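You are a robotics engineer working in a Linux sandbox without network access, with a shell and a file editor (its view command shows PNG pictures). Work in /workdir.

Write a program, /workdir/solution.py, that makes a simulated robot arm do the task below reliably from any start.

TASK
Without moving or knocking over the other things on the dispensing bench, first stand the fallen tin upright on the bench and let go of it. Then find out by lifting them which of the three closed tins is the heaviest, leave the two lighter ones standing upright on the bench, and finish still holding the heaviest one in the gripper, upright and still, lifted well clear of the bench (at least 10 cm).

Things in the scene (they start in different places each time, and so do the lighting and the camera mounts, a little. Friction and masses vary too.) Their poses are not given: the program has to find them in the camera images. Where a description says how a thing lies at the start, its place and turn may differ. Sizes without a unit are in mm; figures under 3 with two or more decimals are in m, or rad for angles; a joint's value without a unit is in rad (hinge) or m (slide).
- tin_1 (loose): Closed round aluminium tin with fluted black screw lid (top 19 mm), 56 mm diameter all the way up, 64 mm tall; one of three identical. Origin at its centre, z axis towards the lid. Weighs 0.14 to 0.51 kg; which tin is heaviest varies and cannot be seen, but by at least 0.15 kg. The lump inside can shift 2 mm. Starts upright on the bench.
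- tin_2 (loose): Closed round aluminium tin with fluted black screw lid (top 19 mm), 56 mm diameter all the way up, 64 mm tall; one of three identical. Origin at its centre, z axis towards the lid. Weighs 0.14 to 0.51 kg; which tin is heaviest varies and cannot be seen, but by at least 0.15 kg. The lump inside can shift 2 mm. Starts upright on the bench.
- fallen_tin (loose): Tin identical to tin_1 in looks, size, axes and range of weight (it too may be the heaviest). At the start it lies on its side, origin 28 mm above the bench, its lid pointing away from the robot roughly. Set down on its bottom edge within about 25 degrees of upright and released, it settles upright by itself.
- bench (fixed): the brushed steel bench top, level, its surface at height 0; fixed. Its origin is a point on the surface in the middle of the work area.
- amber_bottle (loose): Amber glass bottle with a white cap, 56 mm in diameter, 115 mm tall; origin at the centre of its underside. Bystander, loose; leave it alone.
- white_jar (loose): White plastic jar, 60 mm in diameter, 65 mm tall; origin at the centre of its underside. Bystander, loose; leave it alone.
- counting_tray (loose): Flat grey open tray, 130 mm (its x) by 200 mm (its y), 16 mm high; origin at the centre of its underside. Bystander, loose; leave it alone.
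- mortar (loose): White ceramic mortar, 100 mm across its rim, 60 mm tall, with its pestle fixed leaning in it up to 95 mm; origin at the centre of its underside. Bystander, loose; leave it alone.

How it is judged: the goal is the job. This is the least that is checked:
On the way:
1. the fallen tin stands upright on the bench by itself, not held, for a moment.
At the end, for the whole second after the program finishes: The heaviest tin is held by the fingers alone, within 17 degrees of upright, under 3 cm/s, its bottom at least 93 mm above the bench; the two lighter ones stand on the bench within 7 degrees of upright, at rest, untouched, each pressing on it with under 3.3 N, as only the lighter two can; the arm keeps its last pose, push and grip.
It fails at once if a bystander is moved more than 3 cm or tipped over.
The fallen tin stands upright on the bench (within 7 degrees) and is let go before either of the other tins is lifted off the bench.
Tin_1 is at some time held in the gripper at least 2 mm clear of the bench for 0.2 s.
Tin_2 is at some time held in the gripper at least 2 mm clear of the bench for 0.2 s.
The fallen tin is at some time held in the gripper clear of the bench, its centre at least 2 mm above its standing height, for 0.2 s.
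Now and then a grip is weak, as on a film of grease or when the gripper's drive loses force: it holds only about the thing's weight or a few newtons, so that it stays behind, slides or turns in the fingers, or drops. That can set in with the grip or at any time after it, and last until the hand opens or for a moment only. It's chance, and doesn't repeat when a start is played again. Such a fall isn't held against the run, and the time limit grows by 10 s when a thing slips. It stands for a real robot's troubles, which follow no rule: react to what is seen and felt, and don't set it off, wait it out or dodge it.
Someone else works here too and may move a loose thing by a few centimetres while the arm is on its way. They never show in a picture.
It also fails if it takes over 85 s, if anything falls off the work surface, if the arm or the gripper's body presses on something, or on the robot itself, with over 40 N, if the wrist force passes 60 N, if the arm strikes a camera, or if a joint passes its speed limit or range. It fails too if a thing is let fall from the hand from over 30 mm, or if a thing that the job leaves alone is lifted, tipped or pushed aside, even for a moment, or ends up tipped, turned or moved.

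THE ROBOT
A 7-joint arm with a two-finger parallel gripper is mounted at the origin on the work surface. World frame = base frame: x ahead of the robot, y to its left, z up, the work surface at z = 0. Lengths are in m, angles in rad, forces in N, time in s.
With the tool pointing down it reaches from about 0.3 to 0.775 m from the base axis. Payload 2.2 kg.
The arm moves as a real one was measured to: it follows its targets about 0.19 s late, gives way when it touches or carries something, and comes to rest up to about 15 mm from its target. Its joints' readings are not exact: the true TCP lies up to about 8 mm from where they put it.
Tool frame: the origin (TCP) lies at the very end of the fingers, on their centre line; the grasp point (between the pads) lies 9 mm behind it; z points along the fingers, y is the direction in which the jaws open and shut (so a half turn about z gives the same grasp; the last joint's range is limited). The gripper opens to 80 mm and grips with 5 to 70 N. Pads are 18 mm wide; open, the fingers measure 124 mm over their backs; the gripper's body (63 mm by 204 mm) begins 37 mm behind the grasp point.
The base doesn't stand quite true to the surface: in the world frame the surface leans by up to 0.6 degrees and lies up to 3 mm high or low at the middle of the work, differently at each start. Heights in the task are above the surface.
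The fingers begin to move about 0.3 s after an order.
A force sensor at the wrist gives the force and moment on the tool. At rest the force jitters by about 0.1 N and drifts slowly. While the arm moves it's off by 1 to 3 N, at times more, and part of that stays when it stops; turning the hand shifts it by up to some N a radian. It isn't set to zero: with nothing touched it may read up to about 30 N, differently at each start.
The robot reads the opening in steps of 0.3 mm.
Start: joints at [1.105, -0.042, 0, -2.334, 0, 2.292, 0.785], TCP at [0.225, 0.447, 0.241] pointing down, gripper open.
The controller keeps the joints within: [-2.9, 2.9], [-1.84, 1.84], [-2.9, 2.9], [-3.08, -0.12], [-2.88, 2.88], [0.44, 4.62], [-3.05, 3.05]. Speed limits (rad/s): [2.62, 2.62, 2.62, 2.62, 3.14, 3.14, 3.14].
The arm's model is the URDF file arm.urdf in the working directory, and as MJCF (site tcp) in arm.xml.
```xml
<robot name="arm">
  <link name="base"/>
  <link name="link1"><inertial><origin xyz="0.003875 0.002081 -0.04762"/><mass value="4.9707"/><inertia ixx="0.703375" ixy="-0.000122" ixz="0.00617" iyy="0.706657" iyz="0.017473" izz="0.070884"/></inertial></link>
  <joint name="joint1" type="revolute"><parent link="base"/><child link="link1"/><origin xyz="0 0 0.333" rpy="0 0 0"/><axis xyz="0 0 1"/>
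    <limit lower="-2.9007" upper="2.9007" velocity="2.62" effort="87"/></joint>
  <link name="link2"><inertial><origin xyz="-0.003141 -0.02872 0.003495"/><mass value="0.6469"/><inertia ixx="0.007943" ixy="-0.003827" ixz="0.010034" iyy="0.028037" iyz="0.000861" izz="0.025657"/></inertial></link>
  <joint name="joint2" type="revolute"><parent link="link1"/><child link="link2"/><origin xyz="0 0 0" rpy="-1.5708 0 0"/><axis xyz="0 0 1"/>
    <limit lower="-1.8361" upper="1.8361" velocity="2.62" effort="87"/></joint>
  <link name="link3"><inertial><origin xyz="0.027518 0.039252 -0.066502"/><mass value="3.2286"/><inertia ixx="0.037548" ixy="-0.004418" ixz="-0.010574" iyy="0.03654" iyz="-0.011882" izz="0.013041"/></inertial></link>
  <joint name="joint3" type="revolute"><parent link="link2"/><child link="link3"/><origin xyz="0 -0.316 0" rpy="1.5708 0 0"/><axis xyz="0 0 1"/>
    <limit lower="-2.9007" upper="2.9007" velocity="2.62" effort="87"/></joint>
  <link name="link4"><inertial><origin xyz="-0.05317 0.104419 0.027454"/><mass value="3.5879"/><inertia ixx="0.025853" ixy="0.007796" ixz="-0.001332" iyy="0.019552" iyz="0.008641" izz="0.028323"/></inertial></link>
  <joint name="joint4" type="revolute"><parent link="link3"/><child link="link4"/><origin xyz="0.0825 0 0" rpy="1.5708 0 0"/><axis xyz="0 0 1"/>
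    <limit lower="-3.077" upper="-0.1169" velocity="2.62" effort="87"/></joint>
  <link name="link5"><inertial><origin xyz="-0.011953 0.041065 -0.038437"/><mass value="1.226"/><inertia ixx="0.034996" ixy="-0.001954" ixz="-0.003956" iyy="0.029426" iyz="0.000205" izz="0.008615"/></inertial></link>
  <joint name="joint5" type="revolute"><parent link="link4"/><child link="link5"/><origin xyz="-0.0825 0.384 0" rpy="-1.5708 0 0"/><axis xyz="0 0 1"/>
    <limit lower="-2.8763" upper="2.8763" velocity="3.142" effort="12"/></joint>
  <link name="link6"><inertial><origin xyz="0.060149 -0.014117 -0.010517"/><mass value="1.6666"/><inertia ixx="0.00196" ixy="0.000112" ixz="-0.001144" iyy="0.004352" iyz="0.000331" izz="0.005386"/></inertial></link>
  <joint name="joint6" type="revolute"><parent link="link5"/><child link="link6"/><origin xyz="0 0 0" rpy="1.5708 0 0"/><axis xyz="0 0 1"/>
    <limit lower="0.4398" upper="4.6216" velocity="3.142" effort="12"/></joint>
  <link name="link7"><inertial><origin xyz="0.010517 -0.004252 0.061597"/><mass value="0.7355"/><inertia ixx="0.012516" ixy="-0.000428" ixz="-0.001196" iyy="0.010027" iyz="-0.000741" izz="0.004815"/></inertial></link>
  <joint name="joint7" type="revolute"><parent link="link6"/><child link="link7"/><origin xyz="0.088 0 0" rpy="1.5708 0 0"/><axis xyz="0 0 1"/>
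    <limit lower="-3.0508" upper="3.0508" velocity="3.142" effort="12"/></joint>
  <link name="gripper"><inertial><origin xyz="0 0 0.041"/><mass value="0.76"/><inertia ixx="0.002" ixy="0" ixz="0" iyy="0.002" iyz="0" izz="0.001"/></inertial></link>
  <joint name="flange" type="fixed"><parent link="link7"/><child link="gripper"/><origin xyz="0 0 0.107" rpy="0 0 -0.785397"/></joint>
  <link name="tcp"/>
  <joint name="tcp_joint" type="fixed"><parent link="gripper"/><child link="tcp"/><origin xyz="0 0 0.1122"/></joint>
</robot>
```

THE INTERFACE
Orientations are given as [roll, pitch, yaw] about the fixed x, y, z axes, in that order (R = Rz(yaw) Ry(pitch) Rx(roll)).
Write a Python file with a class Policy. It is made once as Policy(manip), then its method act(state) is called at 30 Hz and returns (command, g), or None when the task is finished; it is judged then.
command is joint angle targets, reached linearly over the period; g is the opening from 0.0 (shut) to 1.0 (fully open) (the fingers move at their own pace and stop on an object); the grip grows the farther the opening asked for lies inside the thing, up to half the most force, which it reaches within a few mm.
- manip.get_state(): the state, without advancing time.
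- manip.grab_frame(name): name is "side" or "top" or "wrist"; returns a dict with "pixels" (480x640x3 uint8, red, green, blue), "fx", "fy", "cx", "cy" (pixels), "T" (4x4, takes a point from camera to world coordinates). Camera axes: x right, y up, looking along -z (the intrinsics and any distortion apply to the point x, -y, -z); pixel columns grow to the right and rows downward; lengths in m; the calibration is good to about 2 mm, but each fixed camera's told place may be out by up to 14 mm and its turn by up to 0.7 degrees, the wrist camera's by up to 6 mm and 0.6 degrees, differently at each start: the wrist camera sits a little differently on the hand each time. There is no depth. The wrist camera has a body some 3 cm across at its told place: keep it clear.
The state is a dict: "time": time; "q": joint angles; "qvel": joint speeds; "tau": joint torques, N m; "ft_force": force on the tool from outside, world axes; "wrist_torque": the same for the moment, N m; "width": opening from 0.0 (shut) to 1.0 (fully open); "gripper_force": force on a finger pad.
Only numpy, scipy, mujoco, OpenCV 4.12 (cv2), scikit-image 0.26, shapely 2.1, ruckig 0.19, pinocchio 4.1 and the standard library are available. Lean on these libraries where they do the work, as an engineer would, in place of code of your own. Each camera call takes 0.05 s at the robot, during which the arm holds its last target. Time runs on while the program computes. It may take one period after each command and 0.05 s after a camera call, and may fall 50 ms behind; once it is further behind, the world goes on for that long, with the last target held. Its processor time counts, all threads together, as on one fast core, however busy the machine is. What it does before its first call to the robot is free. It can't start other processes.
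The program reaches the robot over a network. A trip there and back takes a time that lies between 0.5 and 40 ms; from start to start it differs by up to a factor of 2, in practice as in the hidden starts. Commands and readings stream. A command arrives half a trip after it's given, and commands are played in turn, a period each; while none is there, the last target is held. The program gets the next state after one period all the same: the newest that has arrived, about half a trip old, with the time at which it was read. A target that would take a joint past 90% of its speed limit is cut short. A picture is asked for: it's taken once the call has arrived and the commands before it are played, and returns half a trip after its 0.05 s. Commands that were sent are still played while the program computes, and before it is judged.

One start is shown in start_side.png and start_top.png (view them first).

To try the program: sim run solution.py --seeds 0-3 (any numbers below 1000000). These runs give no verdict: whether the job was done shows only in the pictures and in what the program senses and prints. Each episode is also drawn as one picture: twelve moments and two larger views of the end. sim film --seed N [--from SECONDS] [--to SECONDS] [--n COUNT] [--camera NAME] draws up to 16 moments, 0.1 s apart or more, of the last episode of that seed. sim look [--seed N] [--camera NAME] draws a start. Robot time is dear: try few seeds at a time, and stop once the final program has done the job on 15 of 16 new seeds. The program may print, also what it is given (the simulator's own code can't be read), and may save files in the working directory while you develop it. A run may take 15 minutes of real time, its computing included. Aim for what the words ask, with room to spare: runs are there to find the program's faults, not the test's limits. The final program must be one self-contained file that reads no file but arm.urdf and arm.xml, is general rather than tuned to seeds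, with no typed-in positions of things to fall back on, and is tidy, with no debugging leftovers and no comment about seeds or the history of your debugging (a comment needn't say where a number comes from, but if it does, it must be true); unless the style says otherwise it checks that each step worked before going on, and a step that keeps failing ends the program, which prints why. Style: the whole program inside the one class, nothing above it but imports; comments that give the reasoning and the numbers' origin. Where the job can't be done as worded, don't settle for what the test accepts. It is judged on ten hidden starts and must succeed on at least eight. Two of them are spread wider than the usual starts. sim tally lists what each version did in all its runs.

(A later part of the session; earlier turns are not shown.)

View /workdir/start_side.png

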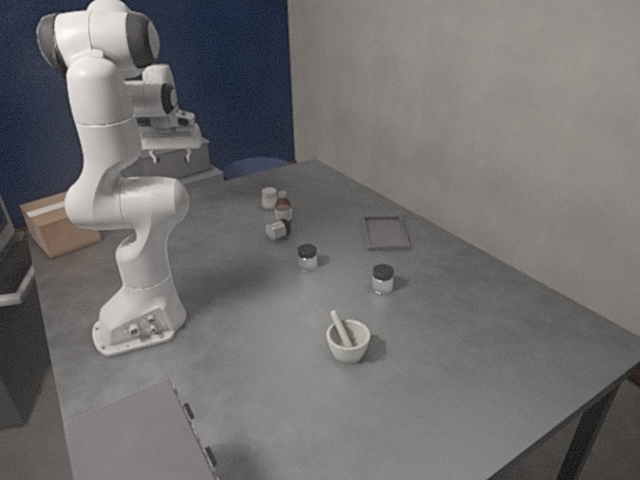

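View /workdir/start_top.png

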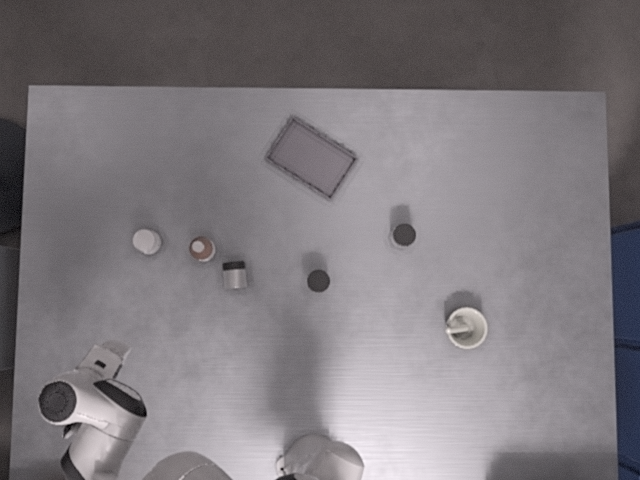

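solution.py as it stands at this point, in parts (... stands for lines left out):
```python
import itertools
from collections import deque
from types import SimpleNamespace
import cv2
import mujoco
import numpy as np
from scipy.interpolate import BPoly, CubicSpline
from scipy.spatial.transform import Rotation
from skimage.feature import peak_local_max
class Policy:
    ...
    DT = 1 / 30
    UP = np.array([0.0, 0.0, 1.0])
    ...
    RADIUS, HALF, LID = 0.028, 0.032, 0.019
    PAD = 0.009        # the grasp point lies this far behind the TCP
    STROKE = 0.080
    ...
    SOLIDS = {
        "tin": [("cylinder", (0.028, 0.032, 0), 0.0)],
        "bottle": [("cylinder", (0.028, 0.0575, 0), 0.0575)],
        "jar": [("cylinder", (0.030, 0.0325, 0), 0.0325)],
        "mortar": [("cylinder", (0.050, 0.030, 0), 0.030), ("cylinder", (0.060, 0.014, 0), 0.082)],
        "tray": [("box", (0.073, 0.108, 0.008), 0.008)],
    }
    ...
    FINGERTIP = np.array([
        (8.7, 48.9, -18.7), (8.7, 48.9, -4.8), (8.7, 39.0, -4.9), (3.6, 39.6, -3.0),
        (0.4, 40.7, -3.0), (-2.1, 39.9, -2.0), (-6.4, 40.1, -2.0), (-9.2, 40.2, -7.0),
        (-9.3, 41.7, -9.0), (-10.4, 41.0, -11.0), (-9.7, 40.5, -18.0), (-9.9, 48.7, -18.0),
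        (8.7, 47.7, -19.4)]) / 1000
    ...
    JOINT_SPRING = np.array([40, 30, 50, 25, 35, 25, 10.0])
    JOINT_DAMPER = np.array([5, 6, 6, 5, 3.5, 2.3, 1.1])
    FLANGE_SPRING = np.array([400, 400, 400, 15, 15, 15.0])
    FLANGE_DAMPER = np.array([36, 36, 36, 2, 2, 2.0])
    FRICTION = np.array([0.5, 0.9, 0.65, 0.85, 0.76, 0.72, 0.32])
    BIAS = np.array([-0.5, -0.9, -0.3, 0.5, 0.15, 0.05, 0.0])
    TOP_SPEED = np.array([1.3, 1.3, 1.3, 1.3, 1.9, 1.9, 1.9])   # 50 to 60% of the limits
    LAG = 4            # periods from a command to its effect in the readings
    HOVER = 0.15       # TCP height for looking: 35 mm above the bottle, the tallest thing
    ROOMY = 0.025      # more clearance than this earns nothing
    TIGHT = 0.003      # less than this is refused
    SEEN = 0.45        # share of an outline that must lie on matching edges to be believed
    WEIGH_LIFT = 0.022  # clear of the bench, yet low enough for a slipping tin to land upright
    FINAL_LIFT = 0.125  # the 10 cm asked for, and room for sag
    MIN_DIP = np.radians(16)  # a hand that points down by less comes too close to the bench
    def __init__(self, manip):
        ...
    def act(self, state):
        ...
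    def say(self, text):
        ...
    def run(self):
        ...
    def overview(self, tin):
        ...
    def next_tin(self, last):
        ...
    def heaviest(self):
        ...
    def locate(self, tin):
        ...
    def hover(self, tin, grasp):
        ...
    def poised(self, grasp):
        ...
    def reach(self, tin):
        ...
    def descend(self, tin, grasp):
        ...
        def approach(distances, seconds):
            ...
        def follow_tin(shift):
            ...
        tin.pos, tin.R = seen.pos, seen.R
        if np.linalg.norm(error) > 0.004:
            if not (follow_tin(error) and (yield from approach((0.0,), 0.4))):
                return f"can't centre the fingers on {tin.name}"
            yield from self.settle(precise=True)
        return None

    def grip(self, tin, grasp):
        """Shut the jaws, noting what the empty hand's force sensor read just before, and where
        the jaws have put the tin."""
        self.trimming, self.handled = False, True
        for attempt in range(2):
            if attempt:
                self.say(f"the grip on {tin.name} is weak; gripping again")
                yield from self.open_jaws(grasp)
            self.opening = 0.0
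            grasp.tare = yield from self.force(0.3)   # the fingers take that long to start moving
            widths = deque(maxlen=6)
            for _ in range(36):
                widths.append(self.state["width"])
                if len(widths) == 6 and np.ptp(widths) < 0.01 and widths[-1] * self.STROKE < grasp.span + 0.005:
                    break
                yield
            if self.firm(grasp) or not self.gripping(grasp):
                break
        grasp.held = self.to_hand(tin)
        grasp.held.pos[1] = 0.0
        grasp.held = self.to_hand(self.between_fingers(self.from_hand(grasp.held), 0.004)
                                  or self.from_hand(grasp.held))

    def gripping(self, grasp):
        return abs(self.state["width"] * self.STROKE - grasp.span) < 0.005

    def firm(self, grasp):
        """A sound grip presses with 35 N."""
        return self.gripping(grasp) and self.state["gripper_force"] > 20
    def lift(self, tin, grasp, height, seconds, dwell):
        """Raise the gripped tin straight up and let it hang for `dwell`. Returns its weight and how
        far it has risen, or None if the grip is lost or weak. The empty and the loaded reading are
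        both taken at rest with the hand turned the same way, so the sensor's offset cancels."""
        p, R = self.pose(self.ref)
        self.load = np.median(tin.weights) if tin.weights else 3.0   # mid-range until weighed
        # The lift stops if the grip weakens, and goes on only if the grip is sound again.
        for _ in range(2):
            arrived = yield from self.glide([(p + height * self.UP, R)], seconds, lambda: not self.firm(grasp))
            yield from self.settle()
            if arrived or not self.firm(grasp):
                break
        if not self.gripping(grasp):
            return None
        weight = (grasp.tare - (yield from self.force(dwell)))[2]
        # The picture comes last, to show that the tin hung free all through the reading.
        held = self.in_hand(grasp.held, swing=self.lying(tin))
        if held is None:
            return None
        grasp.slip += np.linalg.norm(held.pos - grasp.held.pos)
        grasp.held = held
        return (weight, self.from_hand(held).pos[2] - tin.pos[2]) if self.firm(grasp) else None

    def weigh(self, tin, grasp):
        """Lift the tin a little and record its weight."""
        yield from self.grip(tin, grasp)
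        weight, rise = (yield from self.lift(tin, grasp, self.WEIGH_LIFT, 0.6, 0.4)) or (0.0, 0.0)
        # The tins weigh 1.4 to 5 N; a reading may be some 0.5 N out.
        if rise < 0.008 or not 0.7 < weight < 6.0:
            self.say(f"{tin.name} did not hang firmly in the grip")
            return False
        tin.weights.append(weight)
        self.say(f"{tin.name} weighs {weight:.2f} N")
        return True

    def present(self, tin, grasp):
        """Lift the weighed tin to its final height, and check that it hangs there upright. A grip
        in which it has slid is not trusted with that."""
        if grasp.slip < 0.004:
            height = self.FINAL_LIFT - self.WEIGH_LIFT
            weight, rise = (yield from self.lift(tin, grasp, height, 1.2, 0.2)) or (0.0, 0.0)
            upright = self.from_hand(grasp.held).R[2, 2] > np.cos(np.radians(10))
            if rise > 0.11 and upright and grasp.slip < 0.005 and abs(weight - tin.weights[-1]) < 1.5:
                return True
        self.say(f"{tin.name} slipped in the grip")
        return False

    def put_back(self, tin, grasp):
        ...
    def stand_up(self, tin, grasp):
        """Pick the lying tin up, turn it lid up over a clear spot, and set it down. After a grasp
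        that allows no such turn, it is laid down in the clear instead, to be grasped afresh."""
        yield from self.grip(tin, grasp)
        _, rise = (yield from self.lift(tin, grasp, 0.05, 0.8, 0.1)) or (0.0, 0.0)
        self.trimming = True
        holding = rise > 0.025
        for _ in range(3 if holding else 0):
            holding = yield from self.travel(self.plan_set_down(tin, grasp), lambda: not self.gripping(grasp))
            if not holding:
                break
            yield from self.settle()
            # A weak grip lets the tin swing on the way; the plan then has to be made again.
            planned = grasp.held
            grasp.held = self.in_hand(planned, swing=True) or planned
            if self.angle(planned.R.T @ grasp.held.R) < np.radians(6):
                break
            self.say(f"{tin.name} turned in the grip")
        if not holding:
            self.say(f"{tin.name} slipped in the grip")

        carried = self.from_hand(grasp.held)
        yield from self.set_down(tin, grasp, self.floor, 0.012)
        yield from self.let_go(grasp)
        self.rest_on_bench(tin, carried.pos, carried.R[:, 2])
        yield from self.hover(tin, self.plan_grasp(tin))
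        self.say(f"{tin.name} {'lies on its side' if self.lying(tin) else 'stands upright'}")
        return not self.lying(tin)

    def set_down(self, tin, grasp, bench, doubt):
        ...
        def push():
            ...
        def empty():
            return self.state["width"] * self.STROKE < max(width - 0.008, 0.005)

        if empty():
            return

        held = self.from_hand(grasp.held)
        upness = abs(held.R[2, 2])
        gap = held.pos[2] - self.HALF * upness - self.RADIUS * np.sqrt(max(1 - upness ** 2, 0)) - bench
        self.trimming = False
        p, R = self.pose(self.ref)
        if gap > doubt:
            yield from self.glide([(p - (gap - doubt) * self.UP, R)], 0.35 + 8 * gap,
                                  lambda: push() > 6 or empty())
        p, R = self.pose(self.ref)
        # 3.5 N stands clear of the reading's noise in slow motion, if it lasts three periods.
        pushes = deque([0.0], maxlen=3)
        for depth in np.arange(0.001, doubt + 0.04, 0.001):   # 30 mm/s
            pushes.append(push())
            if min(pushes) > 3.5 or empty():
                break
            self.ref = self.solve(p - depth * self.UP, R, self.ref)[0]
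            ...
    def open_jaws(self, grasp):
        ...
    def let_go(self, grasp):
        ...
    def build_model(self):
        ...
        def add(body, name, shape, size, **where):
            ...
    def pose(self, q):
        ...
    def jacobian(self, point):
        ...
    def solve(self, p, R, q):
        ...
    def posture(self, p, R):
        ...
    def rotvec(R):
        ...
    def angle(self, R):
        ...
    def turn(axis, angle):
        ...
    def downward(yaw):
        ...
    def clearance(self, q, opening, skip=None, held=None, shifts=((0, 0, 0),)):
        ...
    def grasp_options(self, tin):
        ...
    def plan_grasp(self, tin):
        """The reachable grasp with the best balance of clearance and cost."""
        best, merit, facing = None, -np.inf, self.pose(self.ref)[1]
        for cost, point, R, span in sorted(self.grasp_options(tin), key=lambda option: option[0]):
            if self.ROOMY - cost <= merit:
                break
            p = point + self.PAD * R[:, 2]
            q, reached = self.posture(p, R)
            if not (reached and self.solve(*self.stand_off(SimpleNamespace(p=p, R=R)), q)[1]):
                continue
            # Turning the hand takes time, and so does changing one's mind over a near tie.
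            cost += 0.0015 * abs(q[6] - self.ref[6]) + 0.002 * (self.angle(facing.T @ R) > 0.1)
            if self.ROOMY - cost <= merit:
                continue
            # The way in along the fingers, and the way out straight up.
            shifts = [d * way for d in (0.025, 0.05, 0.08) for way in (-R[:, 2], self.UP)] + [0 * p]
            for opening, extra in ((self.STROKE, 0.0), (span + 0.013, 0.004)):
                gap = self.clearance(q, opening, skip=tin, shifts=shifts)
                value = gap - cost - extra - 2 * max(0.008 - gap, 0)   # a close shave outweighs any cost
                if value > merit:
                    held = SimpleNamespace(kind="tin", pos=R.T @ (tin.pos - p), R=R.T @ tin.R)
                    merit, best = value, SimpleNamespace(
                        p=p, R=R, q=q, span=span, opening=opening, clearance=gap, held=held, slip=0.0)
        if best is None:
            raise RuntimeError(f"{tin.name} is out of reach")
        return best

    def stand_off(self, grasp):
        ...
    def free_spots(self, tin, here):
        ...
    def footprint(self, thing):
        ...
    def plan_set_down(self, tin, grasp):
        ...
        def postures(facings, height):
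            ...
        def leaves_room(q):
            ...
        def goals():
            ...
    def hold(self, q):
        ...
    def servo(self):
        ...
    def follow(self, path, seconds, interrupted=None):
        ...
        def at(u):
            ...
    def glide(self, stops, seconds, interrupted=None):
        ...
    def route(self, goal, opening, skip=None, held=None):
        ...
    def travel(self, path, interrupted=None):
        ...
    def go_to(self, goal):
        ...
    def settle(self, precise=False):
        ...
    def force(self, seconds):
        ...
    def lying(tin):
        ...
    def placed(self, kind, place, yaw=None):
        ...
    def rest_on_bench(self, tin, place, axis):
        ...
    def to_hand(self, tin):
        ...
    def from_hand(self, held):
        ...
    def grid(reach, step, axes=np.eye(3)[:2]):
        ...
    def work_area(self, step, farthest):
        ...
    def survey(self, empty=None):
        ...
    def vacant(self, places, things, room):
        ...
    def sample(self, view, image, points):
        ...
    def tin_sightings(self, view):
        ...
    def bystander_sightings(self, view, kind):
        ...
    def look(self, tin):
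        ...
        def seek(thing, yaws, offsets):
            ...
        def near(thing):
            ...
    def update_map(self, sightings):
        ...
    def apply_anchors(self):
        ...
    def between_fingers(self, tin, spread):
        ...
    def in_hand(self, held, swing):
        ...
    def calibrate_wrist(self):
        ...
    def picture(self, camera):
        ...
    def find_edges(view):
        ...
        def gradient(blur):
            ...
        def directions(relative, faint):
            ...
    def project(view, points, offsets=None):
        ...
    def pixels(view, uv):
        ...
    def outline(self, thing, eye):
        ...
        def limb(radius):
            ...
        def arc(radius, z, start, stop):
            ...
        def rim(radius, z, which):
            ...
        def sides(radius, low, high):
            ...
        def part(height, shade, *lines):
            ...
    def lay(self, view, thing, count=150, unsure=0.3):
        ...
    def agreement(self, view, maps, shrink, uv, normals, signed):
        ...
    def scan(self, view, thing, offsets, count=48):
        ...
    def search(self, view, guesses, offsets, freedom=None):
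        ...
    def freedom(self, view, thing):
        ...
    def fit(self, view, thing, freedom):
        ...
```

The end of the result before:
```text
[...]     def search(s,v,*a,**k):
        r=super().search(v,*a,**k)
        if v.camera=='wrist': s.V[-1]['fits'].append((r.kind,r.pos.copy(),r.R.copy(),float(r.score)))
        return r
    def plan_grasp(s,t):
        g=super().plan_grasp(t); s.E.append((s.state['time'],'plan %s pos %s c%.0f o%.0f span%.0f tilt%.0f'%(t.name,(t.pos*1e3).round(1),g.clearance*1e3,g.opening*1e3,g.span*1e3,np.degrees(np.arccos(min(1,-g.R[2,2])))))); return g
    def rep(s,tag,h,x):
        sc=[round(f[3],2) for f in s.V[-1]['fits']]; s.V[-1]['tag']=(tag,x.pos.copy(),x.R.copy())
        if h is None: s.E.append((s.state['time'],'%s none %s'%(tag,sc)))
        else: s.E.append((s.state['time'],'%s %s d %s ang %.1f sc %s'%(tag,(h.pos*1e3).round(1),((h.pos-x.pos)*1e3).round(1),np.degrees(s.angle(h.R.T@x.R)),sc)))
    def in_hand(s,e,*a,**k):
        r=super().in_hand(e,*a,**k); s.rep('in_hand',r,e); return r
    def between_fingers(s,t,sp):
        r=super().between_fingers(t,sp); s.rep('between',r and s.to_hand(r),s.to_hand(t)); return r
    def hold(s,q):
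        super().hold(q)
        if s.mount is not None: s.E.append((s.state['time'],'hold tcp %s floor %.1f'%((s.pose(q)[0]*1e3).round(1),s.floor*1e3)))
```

```bash
cd /workdir && cat dev/ev.py; python dev/ev.py 54061 29 42 | cut -c1-200; python dev/ev.py 41975 6.5 12 | cut -c1-200
```

View /workdir/pics/film_24_15.png

```text
from off import *
from types import SimpleNamespace as NS
L,V,E,me=pickle.load(open(f'dev/log_{sys.argv[1]}.pkl','rb'))
a,b=float(sys.argv[2]),float(sys.argv[3]); mode=sys.argv[4] if len(sys.argv)>4 else ''
P=mk();P.calibrate_wrist(); P.mount_error=me
rows=[(t,'%.2f %s'%(t,x)) for t,x in E]
if 't' in mode:
    for i,l in enumerate(L):
        if i%int(sys.argv[5])==0 and i>5:
            p=P.pose(l['q'])[0]; r=P.pose(L[i-5]['ref'])[0]
            rows.append((l['time'],'   %.2f p%s e%s F%s w%.1f g%.0f gf%.0f'%(l['time'],p*1e3,(p-r)*1e3,np.array(l['ft_force'])-L[0]['ft_force'],l['width']*80,l['g']*80,l['gripper_force'])))
for t,x in sorted(rows,key=lambda r:r[0]):
    if a<=t<=b: print(x)
ims=[]
for v in V:
    if a<=v['t']<=b and v['cam']=='wrist' and v['t']>0.2:
        w=NS(rgb=v['rgb'],eye=v['eye'],R=v['R'],fx=335.8059,fy=335.8059,centre=complex(327.737,227.679),free=np.ones((480,640),np.uint8))
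        im=draw(P,w,[NS(kind=k,pos=p,R=R,score=s) for k,p,R,s in v['fits']],2,1.4); im=cv2.resize(im,(640,480),interpolation=cv2.INTER_AREA); cv2.putText(im,'%.1f'%v['t'],(5,20),0,.7,(0,255,0),2); ims.append(im)
if ims: tile(ims[:12],3)
29.98 tin 3 stands upright
29.98 plan tin 3 pos [ 401.7 -340.    29.9] c25 o80 span56 tilt0
30.08 plan tin 3 pos [ 401.7 -340.    29.9] c25 o80 span56 tilt0
32.58 between [ 2.2  1.  -0.9] d [1.3 0.5 0.2] ang 0.0 sc [0.75]
33.41 between [ 1.6 -0.1 -0.4] d [-0.4 -0.   0.5] ang 0.0 sc [0.74]
34.33 in_hand [ 1.7 -0.1  1.5] d [ 0.1 -0.1  1.9] ang 0.0 sc [0.75]
34.33 tin 3 did not hang firmly in the grip
35.30 hold tcp [ 403.9 -340.7   14.9] floor -1.7
37.20 plan tin 3 pos [ 402.8 -341.2   29.8] c25 o80 span56 tilt0
37.26 plan tin 3 pos [ 402.8 -341.3   29.6] c25 o80 span56 tilt0
40.14 between [ 2.2  1.4 -1.5] d [1.4 0.5 0.2] ang 0.0 sc [0.76]
40.98 between [ 1.6 -0.2 -1.2] d [-0.3 -0.2  0.7] ang 0.0 sc [0.74]
7.53 between [-13.1  -1.5   0. ] d [ 0.4 -1.3 -0.7] ang 0.6 sc [0.68]
8.42 between [-13.3  -0.4   0.1] d [-0.2 -0.4  0.1] ang 0.3 sc [0.57]
9.05 in_hand [-13.3  -0.4   0.5] d [0.  0.  0.4] ang 0.0 sc [0.55, 0.65]
9.05 tin 3 slipped in the grip
10.07 hold tcp [526.9  93.4  15.8] floor 5.4
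11.70 plan tin 3 pos [513.4  88.   33.4] c23 o80 span56 tilt25
11.77 tin 3 lies on its side
11.77 plan tin 3 pos [514.2  85.   33.5] c23 o80 span56 tilt25
11.83 plan tin 3 pos [514.3  85.1  33.6] c23 o80 span56 tilt25
```

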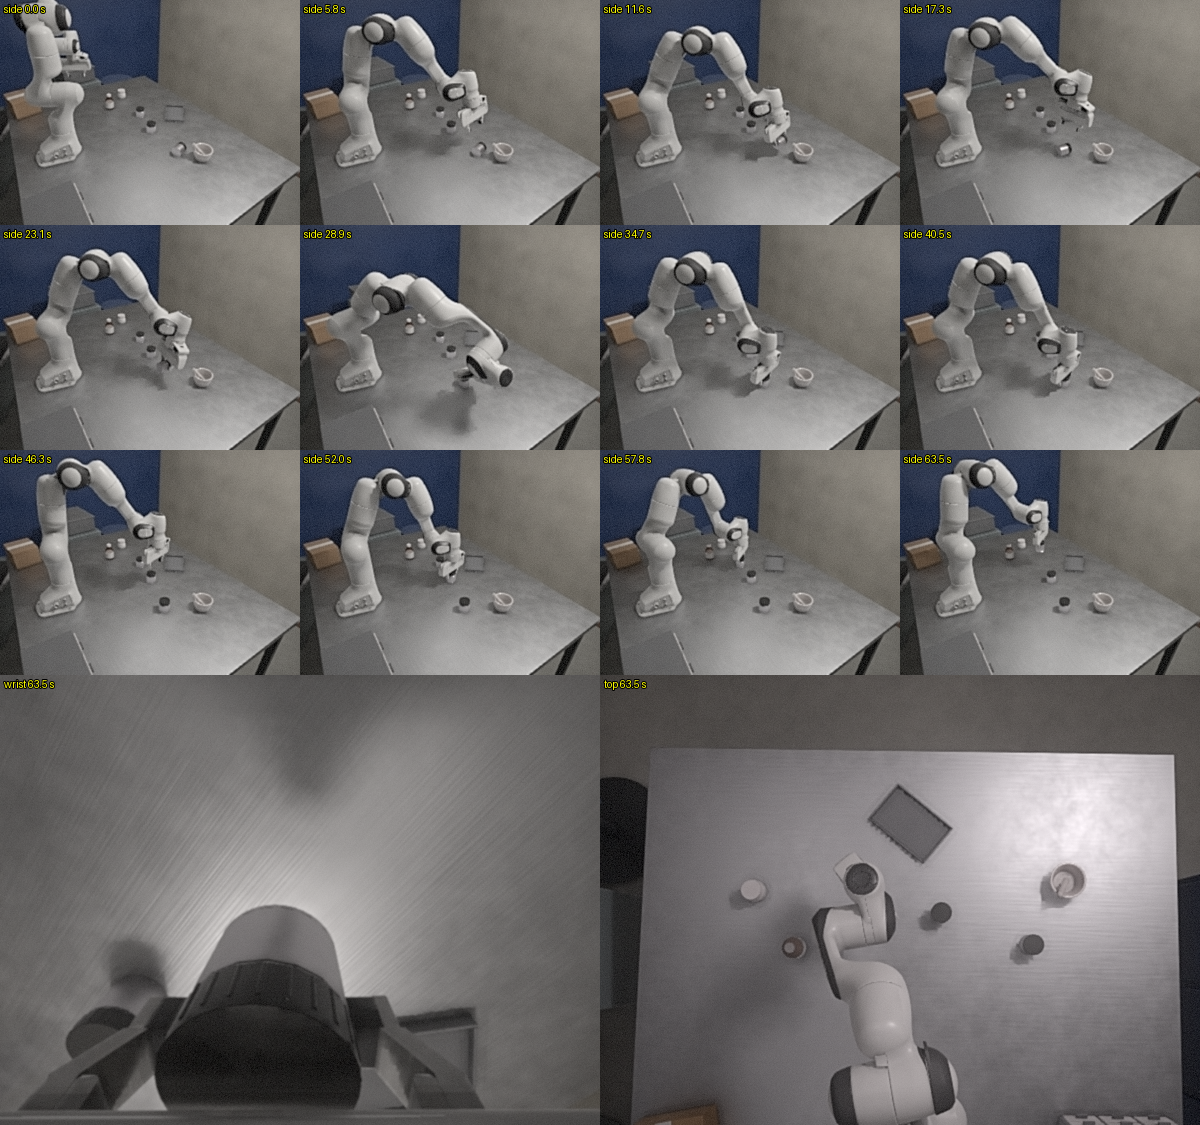

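```bash
cd /workdir && python dev/ev.py 54061 32.5 35.4 t 3 | cut -c1-200; python dev/ev.py 41975 7.4 10.2 t 2| cut -c1-200
```

```text
   32.51 p[ 401.5 -339.3   29.2] e[-0.2 -1.1  0.9] F[ 0.  -0.1  0.3] w80.0 g0 gf0
32.58 between [ 2.2  1.  -0.9] d [1.3 0.5 0.2] ang 0.0 sc [0.75]
   32.67 p[ 401.6 -339.1   29.2] e[-0.1 -0.9  0.9] F[-0.2 -0.   0.1] w80.0 g0 gf0
   32.77 p[ 401.7 -339.    29.2] e[ 0.  -0.8  0.9] F[-0.3 -0.2  0.2] w80.0 g0 gf0
   32.88 p[ 401.7 -339.    29.2] e[ 0.1 -0.8  0.9] F[-0.3 -0.1  0.3] w80.0 g0 gf0
   32.98 p[ 401.7 -339.    29.2] e[ 0.1 -0.8  0.9] F[-0.1 -0.1 -0. ] w75.2 g0 gf0
   33.08 p[ 401.7 -339.    29.2] e[ 0.1 -0.8  0.9] F[-0.3  0.1  0.1] w65.9 g0 gf0
   33.17 p[ 401.8 -339.    29.2] e[ 0.1 -0.8  0.9] F[-0.5 -0.1 -0. ] w56.2 g0 gf7
   33.27 p[ 401.8 -338.9   29.2] e[ 0.1 -0.8  0.9] F[-0.4 -0.1  0.1] w55.5 g0 gf35
33.41 between [ 1.6 -0.1 -0.4] d [-0.4 -0.   0.5] ang 0.0 sc [0.74]
   33.44 p[ 401.8 -338.9   29.2] e[ 0.1 -0.8  0.9] F[-0.3  0.3  0.3] w55.5 g0 gf5
   33.54 p[ 401.9 -339.    29.3] e[ 0.2 -0.9  1. ] F[-0.7  0.4 -0.1] w55.5 g0 gf5
   33.64 p[ 402.6 -339.6   29.8] e[ 0.9 -1.5  1. ] F[-0.4 -0.1  0.1] w55.5 g0 gf5
   33.74 p[ 402.8 -339.8   30. ] e[ 1.2 -1.7  0.8] F[-0.6 -0.1 -0.1] w55.5 g0 gf5
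   33.84 p[ 402.8 -339.8   30. ] e[ 1.2 -1.7  0.7] F[-0.8 -0.1 -0.3] w55.5 g0 gf5
   33.94 p[ 402.8 -339.9   30.1] e[ 1.2 -1.7  0.8] F[-0.7 -0.1 -0.3] w55.5 g0 gf5
   34.04 p[ 402.9 -339.9   30.1] e[ 1.2 -1.7  0.9] F[-0.5 -0.1 -0.3] w55.5 g0 gf5
   34.14 p[ 402.9 -339.9   30.1] e[ 1.2 -1.7  0.9] F[-0.7 -0.  -0.1] w55.5 g0 gf5
   34.24 p[ 402.9 -339.9   30.1] e[ 1.2 -1.7  0.9] F[-0.8  0.  -0.1] w55.5 g0 gf5
34.33 in_hand [ 1.7 -0.1  1.5] d [ 0.1 -0.1  1.9] ang 0.0 sc [0.75]
34.33 tin 3 did not hang firmly in the grip
   34.40 p[ 402.9 -339.9   30.1] e[ 1.2 -1.7  0.9] F[-0.6 -0.1 -0.1] w55.5 g0 gf5
   34.50 p[ 402.9 -339.9   30.1] e[ 1.2 -1.7  0.9] F[-0.7 -0.  -0.1] w55.5 g0 gf5
   34.60 p[ 403.  -340.    29.3] e[ 1.3 -1.8  1.1] F[-0.8 -0.3  0.9] w55.5 g0 gf5
   34.70 p[ 403.1 -340.    28.3] e[ 1.4 -1.9  3. ] F[-0.9 -0.4  0.8] w55.5 g0 gf5
   34.80 p[ 403.1 -340.1   27.1] e[ 1.4 -1.9  4.8] F[-0.3 -0.3  0.8] w55.5 g0 gf5
   34.90 p[ 403.1 -340.1   25.1] e[ 1.5 -1.9  5.8] F[-0.1 -0.1  0.9] w55.5 g0 gf5
   35.00 p[ 403.1 -340.1   22.4] e[ 1.5 -1.9  6.1] F[-0.2  0.3  0.8] w55.5 g0 gf5
   35.10 p[ 403.2 -340.1   19.2] e[ 1.5 -2.   6. ] F[ 0.2 -0.1  0.6] w55.5 g0 gf5
   35.20 p[ 403.2 -340.2   16. ] e[ 1.6 -2.   5.8] F[-0.4 -0.4  0.7] w55.5 g0 gf5
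35.30 hold tcp [ 403.9 -340.7   14.9] floor -1.7
   35.30 p[ 403.9 -340.7   14.9] e[ 2.2 -2.5  7.6] F[-1.3  0.6  5.1] w55.5 g80 gf5
   35.40 p[ 404.1 -340.9   14.9] e[ 2.4 -2.7 10.6] F[-1.7  0.9  6. ] w55.5 g80 gf5
   7.46 p[524.4  92.7  28.3] e[ 0.1 -0.1  0.4] F[-0.2 -0.2  0.3] w80.0 g0 gf0
7.53 between [-13.1  -1.5   0. ] d [ 0.4 -1.3 -0.7] ang 0.6 sc [0.68]
   7.65 p[524.4  92.7  28.3] e[ 0.1 -0.2  0.4] F[-0.2 -0.   0.1] w80.0 g0 gf0
   7.72 p[524.4  92.7  28.3] e[ 0.1 -0.2  0.4] F[ 0.2 -0.1  0.2] w80.0 g0 gf0
   7.78 p[524.4  92.7  28.3] e[ 0.1 -0.2  0.4] F[-0.2  0.1  0.1] w80.0 g0 gf0
   7.85 p[524.4  92.7  28.3] e[ 0.1 -0.2  0.4] F[-0.1 -0.   0.2] w80.0 g0 gf0
   7.92 p[524.4  92.7  28.3] e[ 0.1 -0.2  0.4] F[-0.2 -0.2  0.2] w79.7 g0 gf0
   7.98 p[524.4  92.7  28.3] e[ 0.1 -0.2  0.4] F[-0.2 -0.1 -0.1] w75.2 g0 gf0
   8.05 p[524.4  92.7  28.3] e[ 0.1 -0.2  0.4] F[-0.  -0.1  0. ] w69.3 g0 gf0
   8.12 p[524.4  92.7  28.3] e[ 0.1 -0.2  0.4] F[-0.2 -0.1  0. ] w62.8 g0 gf0
   8.18 p[524.4  92.7  28.3] e[ 0.1 -0.2  0.4] F[-0.6  1.3  1.2] w56.2 g0 gf1
   8.25 p[524.4  92.7  28.3] e[ 0.2 -0.1  0.4] F[-0.2  0.2  1.6] w55.5 g0 gf35
   8.32 p[524.4  92.7  28.3] e[ 0.2 -0.2  0.4] F[-0.1  0.4  1.6] w55.5 g0 gf35
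8.42 between [-13.3  -0.4   0.1] d [-0.2 -0.4  0.1] ang 0.3 sc [0.57]
   8.45 p[524.4  92.7  28.3] e[ 0.2 -0.2  0.4] F[-0.2 -0.2 -0.1] w55.5 g0 gf6
   8.52 p[524.4  92.7  28.3] e[ 0.2 -0.2  0.4] F[-0.3 -0.2  0.2] w55.5 g0 gf5
   8.58 p[524.4  92.7  28.4] e[ 0.2 -0.2  0.4] F[-0.6 -0.1 -0.4] w55.5 g0 gf5
   8.65 p[524.4  92.7  28.4] e[ 0.2 -0.2 -0. ] F[-0.3 -0.2 -0.1] w55.5 g0 gf5
   8.72 p[524.4  92.7  28.4] e[ 0.2 -0.2 -0.3] F[-0.3  0.  -0.2] w55.5 g0 gf5
   8.78 p[524.5  92.7  28.5] e[ 0.2 -0.2 -0.4] F[-0.3 -0.3 -0.2] w55.5 g0 gf5
   8.85 p[524.5  92.7  28.5] e[ 0.3 -0.2 -0.4] F[-0.4  0.1 -0.4] w55.5 g0 gf5
   8.92 p[524.6  92.7  28.6] e[ 0.3 -0.1 -0.3] F[-0.5 -0.1 -0.3] w55.5 g0 gf5
   8.98 p[524.6  92.7  28.8] e[ 0.4 -0.1 -0.2] F[-0.3 -0.2 -0.4] w55.5 g0 gf5
9.05 in_hand [-13.3  -0.4   0.5] d [0.  0.  0.4] ang 0.0 sc [0.55, 0.65]
9.05 tin 3 slipped in the grip
   9.20 p[524.7  92.7  28.9] e[ 0.5 -0.1 -0. ] F[-0.4 -0.1 -0.5] w55.5 g0 gf5
   9.27 p[524.7  92.7  28.9] e[ 0.5 -0.1 -0. ] F[-0.5  0.1  0. ] w55.5 g0 gf5
   9.33 p[524.7  92.7  28.9] e[ 0.5 -0.1 -0. ] F[-0.8 -0.1 -0.2] w55.5 g0 gf5
   9.40 p[524.5  92.7  28.3] e[ 0.3 -0.1  0.4] F[-0.5  0.1 -0.1] w55.5 g0 gf5
   9.47 p[524.5  92.7  28. ] e[ 0.2 -0.2  2.1] F[-0.5  0.3  0.7] w55.5 g0 gf5
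   9.53 p[524.6  92.7  27.9] e[ 0.3 -0.1  4. ] F[-0.7  0.2  0.6] w55.5 g0 gf5
   9.60 p[525.   92.8  27.4] e[ 0.8 -0.   5.5] F[-0.7  0.5  1. ] w55.5 g0 gf5
   9.67 p[525.5  92.9  26.4] e[1.3 0.1 6.5] F[-1.   1.   0.6] w55.5 g0 gf5
   9.73 p[525.9  93.   24.8] e[1.7 0.2 6.9] F[-1.2  1.5  0.7] w55.5 g0 gf5
   9.80 p[526.1  93.1  22.7] e[1.9 0.3 6.8] F[-0.5  1.3  0.6] w55.5 g0 gf5
   9.87 p[526.2  93.2  20.4] e[1.9 0.3 6.5] F[-0.1  1.   0.5] w55.5 g0 gf5
   9.93 p[526.2  93.2  18. ] e[2.  0.4 6.1] F[-0.3  0.9  1.1] w55.5 g0 gf5
   10.00 p[526.2  93.3  15.8] e[2.  0.5 5.8] F[-0.4  1.8 13.3] w55.5 g0 gf5
10.07 hold tcp [526.9  93.4  15.8] floor 5.4
   10.07 p[526.9  93.4  15.8] e[2.7 0.6 7.9] F[-1.3  0.5  3.4] w55.5 g80 gf5
   10.13 p[527.   93.5  15.7] e[2.8 0.6 9.8] F[-1.8  1.1  5.5] w55.5 g80 gf5
   10.20 p[527.3  93.5  15.8] e[ 3.   0.7 11.9] F[-2.1  0.6  2.6] w55.5 g80 gf5
```

```bash
cd /workdir && cat > dev/ed15.py <<'EOF'
from ed import *
between('''    def grip(self, tin, grasp):''','''    def gripping(self, grasp):''','''    def pick_up(self, tin, grasp, height, seconds, dwell):
        """Grip the tin and lift() it. A grip that weakens while the tin is still down is made anew."""
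        start = self.pose(self.ref)[0][2]
        for attempt in range(3):
            if attempt:
                self.say(f"the grip on {tin.name} is weak; gripping again")
                yield from self.open_jaws(grasp)
            yield from self.grip(tin, grasp)
            hanging = yield from self.lift(tin, grasp, height, seconds, dwell)
            if self.firm(grasp) or not self.gripping(grasp) or self.pose(self.ref)[0][2] > start + 0.004:
                break
        return hanging

    def grip(self, tin, grasp):
        """Shut the jaws, noting what the empty hand's force sensor read just before, and where
        the jaws have put the tin."""
        self.trimming, self.handled, self.opening = False, True, 0.0
        grasp.tare = yield from self.force(0.3)   # the fingers take that long to start moving
        widths = deque(maxlen=6)
        for _ in range(36):
            widths.append(self.state["width"] * self.STROKE)
            if len(widths) == 6 and np.ptp(widths) < 0.0008 and widths[-1] < grasp.span + 0.005:
                break
            yield
        centred = self.to_hand(tin)
        centred.pos[1] = 0.0
        centred = self.from_hand(centred)
        grasp.held, grasp.slip = self.to_hand(self.between_fingers(centred, 0.004) or centred), 0.0

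''')
rep('''        """Raise the gripped tin straight up and let it hang for `dwell`. Returns its weight and how
        far it has risen, or None if the grip is lost or weak. The empty and the loaded reading are
        both taken at rest with the hand turned the same way, so the sensor's offset cancels."""''',
'''        """Raise the gripped tin straight up and let it hang for `dwell`. Returns its weight and how
        far it has risen, both 0 if the grip is lost or weak. The empty and the loaded reading are
        both taken at rest with the hand turned the same way, so the sensor's offset cancels."""''')
rep('''        if not self.gripping(grasp):
            return None
        weight''','''        if not self.gripping(grasp):
            return 0.0, 0.0
        weight''')
rep('''        if held is None:
            return None
        grasp.slip''','''        if held is None:
            return 0.0, 0.0
        grasp.slip''')
rep('''if self.firm(grasp) else None''','''if self.firm(grasp) else (0.0, 0.0)''')
rep('''        yield from self.grip(tin, grasp)
        weight, rise = (yield from self.lift(tin, grasp, self.WEIGH_LIFT, 0.6, 0.4)) or (0.0, 0.0)''',
'''        weight, rise = yield from self.pick_up(tin, grasp, self.WEIGH_LIFT, 0.6, 0.4)''')
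rep('''(yield from self.lift(tin, grasp, height, 1.2, 0.2)) or (0.0, 0.0)''','''yield from self.lift(tin, grasp, height, 1.2, 0.2)''')
rep('''        yield from self.grip(tin, grasp)
        _, rise = (yield from self.lift(tin, grasp, 0.05, 0.8, 0.1)) or (0.0, 0.0)''',
'''        _, rise = yield from self.pick_up(tin, grasp, 0.05, 0.8, 0.1)''')
rep('''            if min(pushes) > 3.5 or empty():
                break
''','''            # A weak grip slides without passing on the push, so then the distance has to do.
            if min(pushes) > 3.5 or empty() or (not self.firm(grasp) and depth > min(gap, doubt) + 0.01):
                break
''')
rep('''clearance=gap, held=held, slip=0.0)''','''clearance=gap, held=held)''')
save()
EOF
cat dev/ed.py; PYTHONPATH=dev python dev/ed15.py; sed -n 250,400p solution.py
```

```text
s=open('solution.py').read()
def between(a,b,new):
    global s
    i=s.index(a); j=s.index(b,i); s=s[:i]+new+s[j:]
def rep(a,b):
    global s
    assert s.count(a)==1,(a,s.count(a)); s=s.replace(a,b)
def save(): open('solution.py','w').write(s)
            yield from self.settle(precise=True)
        return None

    def pick_up(self, tin, grasp, height, seconds, dwell):
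        """Grip the tin and lift() it. A grip that weakens while the tin is still down is made anew."""
        start = self.pose(self.ref)[0][2]
        for attempt in range(3):
            if attempt:
                self.say(f"the grip on {tin.name} is weak; gripping again")
                yield from self.open_jaws(grasp)
            yield from self.grip(tin, grasp)
            hanging = yield from self.lift(tin, grasp, height, seconds, dwell)
            if self.firm(grasp) or not self.gripping(grasp) or self.pose(self.ref)[0][2] > start + 0.004:
                break
        return hanging

    def grip(self, tin, grasp):
        """Shut the jaws, noting what the empty hand's force sensor read just before, and where
        the jaws have put the tin."""
        self.trimming, self.handled, self.opening = False, True, 0.0
        grasp.tare = yield from self.force(0.3)   # the fingers take that long to start moving
        widths = deque(maxlen=6)
        for _ in range(36):
            widths.append(self.state["width"] * self.STROKE)
            if len(widths) == 6 and np.ptp(widths) < 0.0008 and widths[-1] < grasp.span + 0.005:
                break
            yield
        centred = self.to_hand(tin)
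        centred.pos[1] = 0.0
        centred = self.from_hand(centred)
        grasp.held, grasp.slip = self.to_hand(self.between_fingers(centred, 0.004) or centred), 0.0

    def gripping(self, grasp):
        return abs(self.state["width"] * self.STROKE - grasp.span) < 0.005

    def firm(self, grasp):
        """A sound grip presses with 35 N."""
        return self.gripping(grasp) and self.state["gripper_force"] > 20

    def lift(self, tin, grasp, height, seconds, dwell):
        """Raise the gripped tin straight up and let it hang for `dwell`. Returns its weight and how
        far it has risen, both 0 if the grip is lost or weak. The empty and the loaded reading are
        both taken at rest with the hand turned the same way, so the sensor's offset cancels."""
        p, R = self.pose(self.ref)
        self.load = np.median(tin.weights) if tin.weights else 3.0   # mid-range until weighed
        # The lift stops if the grip weakens, and goes on only if the grip is sound again.
        for _ in range(2):
            arrived = yield from self.glide([(p + height * self.UP, R)], seconds, lambda: not self.firm(grasp))
            yield from self.settle()
            if arrived or not self.firm(grasp):
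                break
        if not self.gripping(grasp):
            return 0.0, 0.0
        weight = (grasp.tare - (yield from self.force(dwell)))[2]
        # The picture comes last, to show that the tin hung free all through the reading.
        held = self.in_hand(grasp.held, swing=self.lying(tin))
        if held is None:
            return 0.0, 0.0
        grasp.slip += np.linalg.norm(held.pos - grasp.held.pos)
        grasp.held = held
        return (weight, self.from_hand(held).pos[2] - tin.pos[2]) if self.firm(grasp) else (0.0, 0.0)

    def weigh(self, tin, grasp):
        """Lift the tin a little and record its weight."""
        weight, rise = yield from self.pick_up(tin, grasp, self.WEIGH_LIFT, 0.6, 0.4)
        # The tins weigh 1.4 to 5 N; a reading may be some 0.5 N out.
        if rise < 0.008 or not 0.7 < weight < 6.0:
            self.say(f"{tin.name} did not hang firmly in the grip")
            return False
        tin.weights.append(weight)
        self.say(f"{tin.name} weighs {weight:.2f} N")
        return True

    def present(self, tin, grasp):
        """Lift the weighed tin to its final height, and check that it hangs there upright. A grip
        in which it has slid is not trusted with that."""
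        if grasp.slip < 0.004:
            height = self.FINAL_LIFT - self.WEIGH_LIFT
            weight, rise = yield from self.lift(tin, grasp, height, 1.2, 0.2)
            upright = self.from_hand(grasp.held).R[2, 2] > np.cos(np.radians(10))
            if rise > 0.11 and upright and grasp.slip < 0.005 and abs(weight - tin.weights[-1]) < 1.5:
                return True
        self.say(f"{tin.name} slipped in the grip")
        return False

    def put_back(self, tin, grasp):
        yield from self.set_down(tin, grasp, tin.pos[2] - self.HALF, 0.004)
        yield from self.let_go(grasp)
        yield from self.settle()
        yield from self.locate(tin)

    def stand_up(self, tin, grasp):
        """Pick the lying tin up, turn it lid up over a clear spot, and set it down. After a grasp
        that allows no such turn, it is laid down in the clear instead, to be grasped afresh."""
        _, rise = yield from self.pick_up(tin, grasp, 0.05, 0.8, 0.1)
        self.trimming = True
        holding = rise > 0.025
        for _ in range(3 if holding else 0):
            holding = yield from self.travel(self.plan_set_down(tin, grasp), lambda: not self.gripping(grasp))
            if not holding:
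                break
            yield from self.settle()
            # A weak grip lets the tin swing on the way; the plan then has to be made again.
            planned = grasp.held
            grasp.held = self.in_hand(planned, swing=True) or planned
            if self.angle(planned.R.T @ grasp.held.R) < np.radians(6):
                break
            self.say(f"{tin.name} turned in the grip")
        if not holding:
            self.say(f"{tin.name} slipped in the grip")

        carried = self.from_hand(grasp.held)
        yield from self.set_down(tin, grasp, self.floor, 0.012)
        yield from self.let_go(grasp)
        self.rest_on_bench(tin, carried.pos, carried.R[:, 2])
        yield from self.hover(tin, self.plan_grasp(tin))
        self.say(f"{tin.name} {'lies on its side' if self.lying(tin) else 'stands upright'}")
        return not self.lying(tin)

    def set_down(self, tin, grasp, bench, doubt):
        """Lower the held tin quickly to `doubt` above the bench, then slowly until the bench
        carries it. Even a tin caught only by its edge is lowered like this, never dropped."""
        # Fingers that have lost the tin take half a second to meet.
        hanging = yield from self.force(0.1 if self.gripping(grasp) else 0.6)
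        width = self.state["width"] * self.STROKE

        def push():
            return (self.state["ft_force"] - hanging)[2]

        def empty():
            return self.state["width"] * self.STROKE < max(width - 0.008, 0.005)

        if empty():
            return

        held = self.from_hand(grasp.held)
        upness = abs(held.R[2, 2])
        gap = held.pos[2] - self.HALF * upness - self.RADIUS * np.sqrt(max(1 - upness ** 2, 0)) - bench
        self.trimming = False
        p, R = self.pose(self.ref)
        if gap > doubt:
            yield from self.glide([(p - (gap - doubt) * self.UP, R)], 0.35 + 8 * gap,
                                  lambda: push() > 6 or empty())
        p, R = self.pose(self.ref)
        # 3.5 N stands clear of the reading's noise in slow motion, if it lasts three periods.
        pushes = deque([0.0], maxlen=3)
        for depth in np.arange(0.001, doubt + 0.04, 0.001):   # 30 mm/s
            pushes.append(push())
            # A weak grip slides without passing on the push, so then the distance has to do.
            if min(pushes) > 3.5 or empty() or (not self.firm(grasp) and depth > min(gap, doubt) + 0.01):
                break
```

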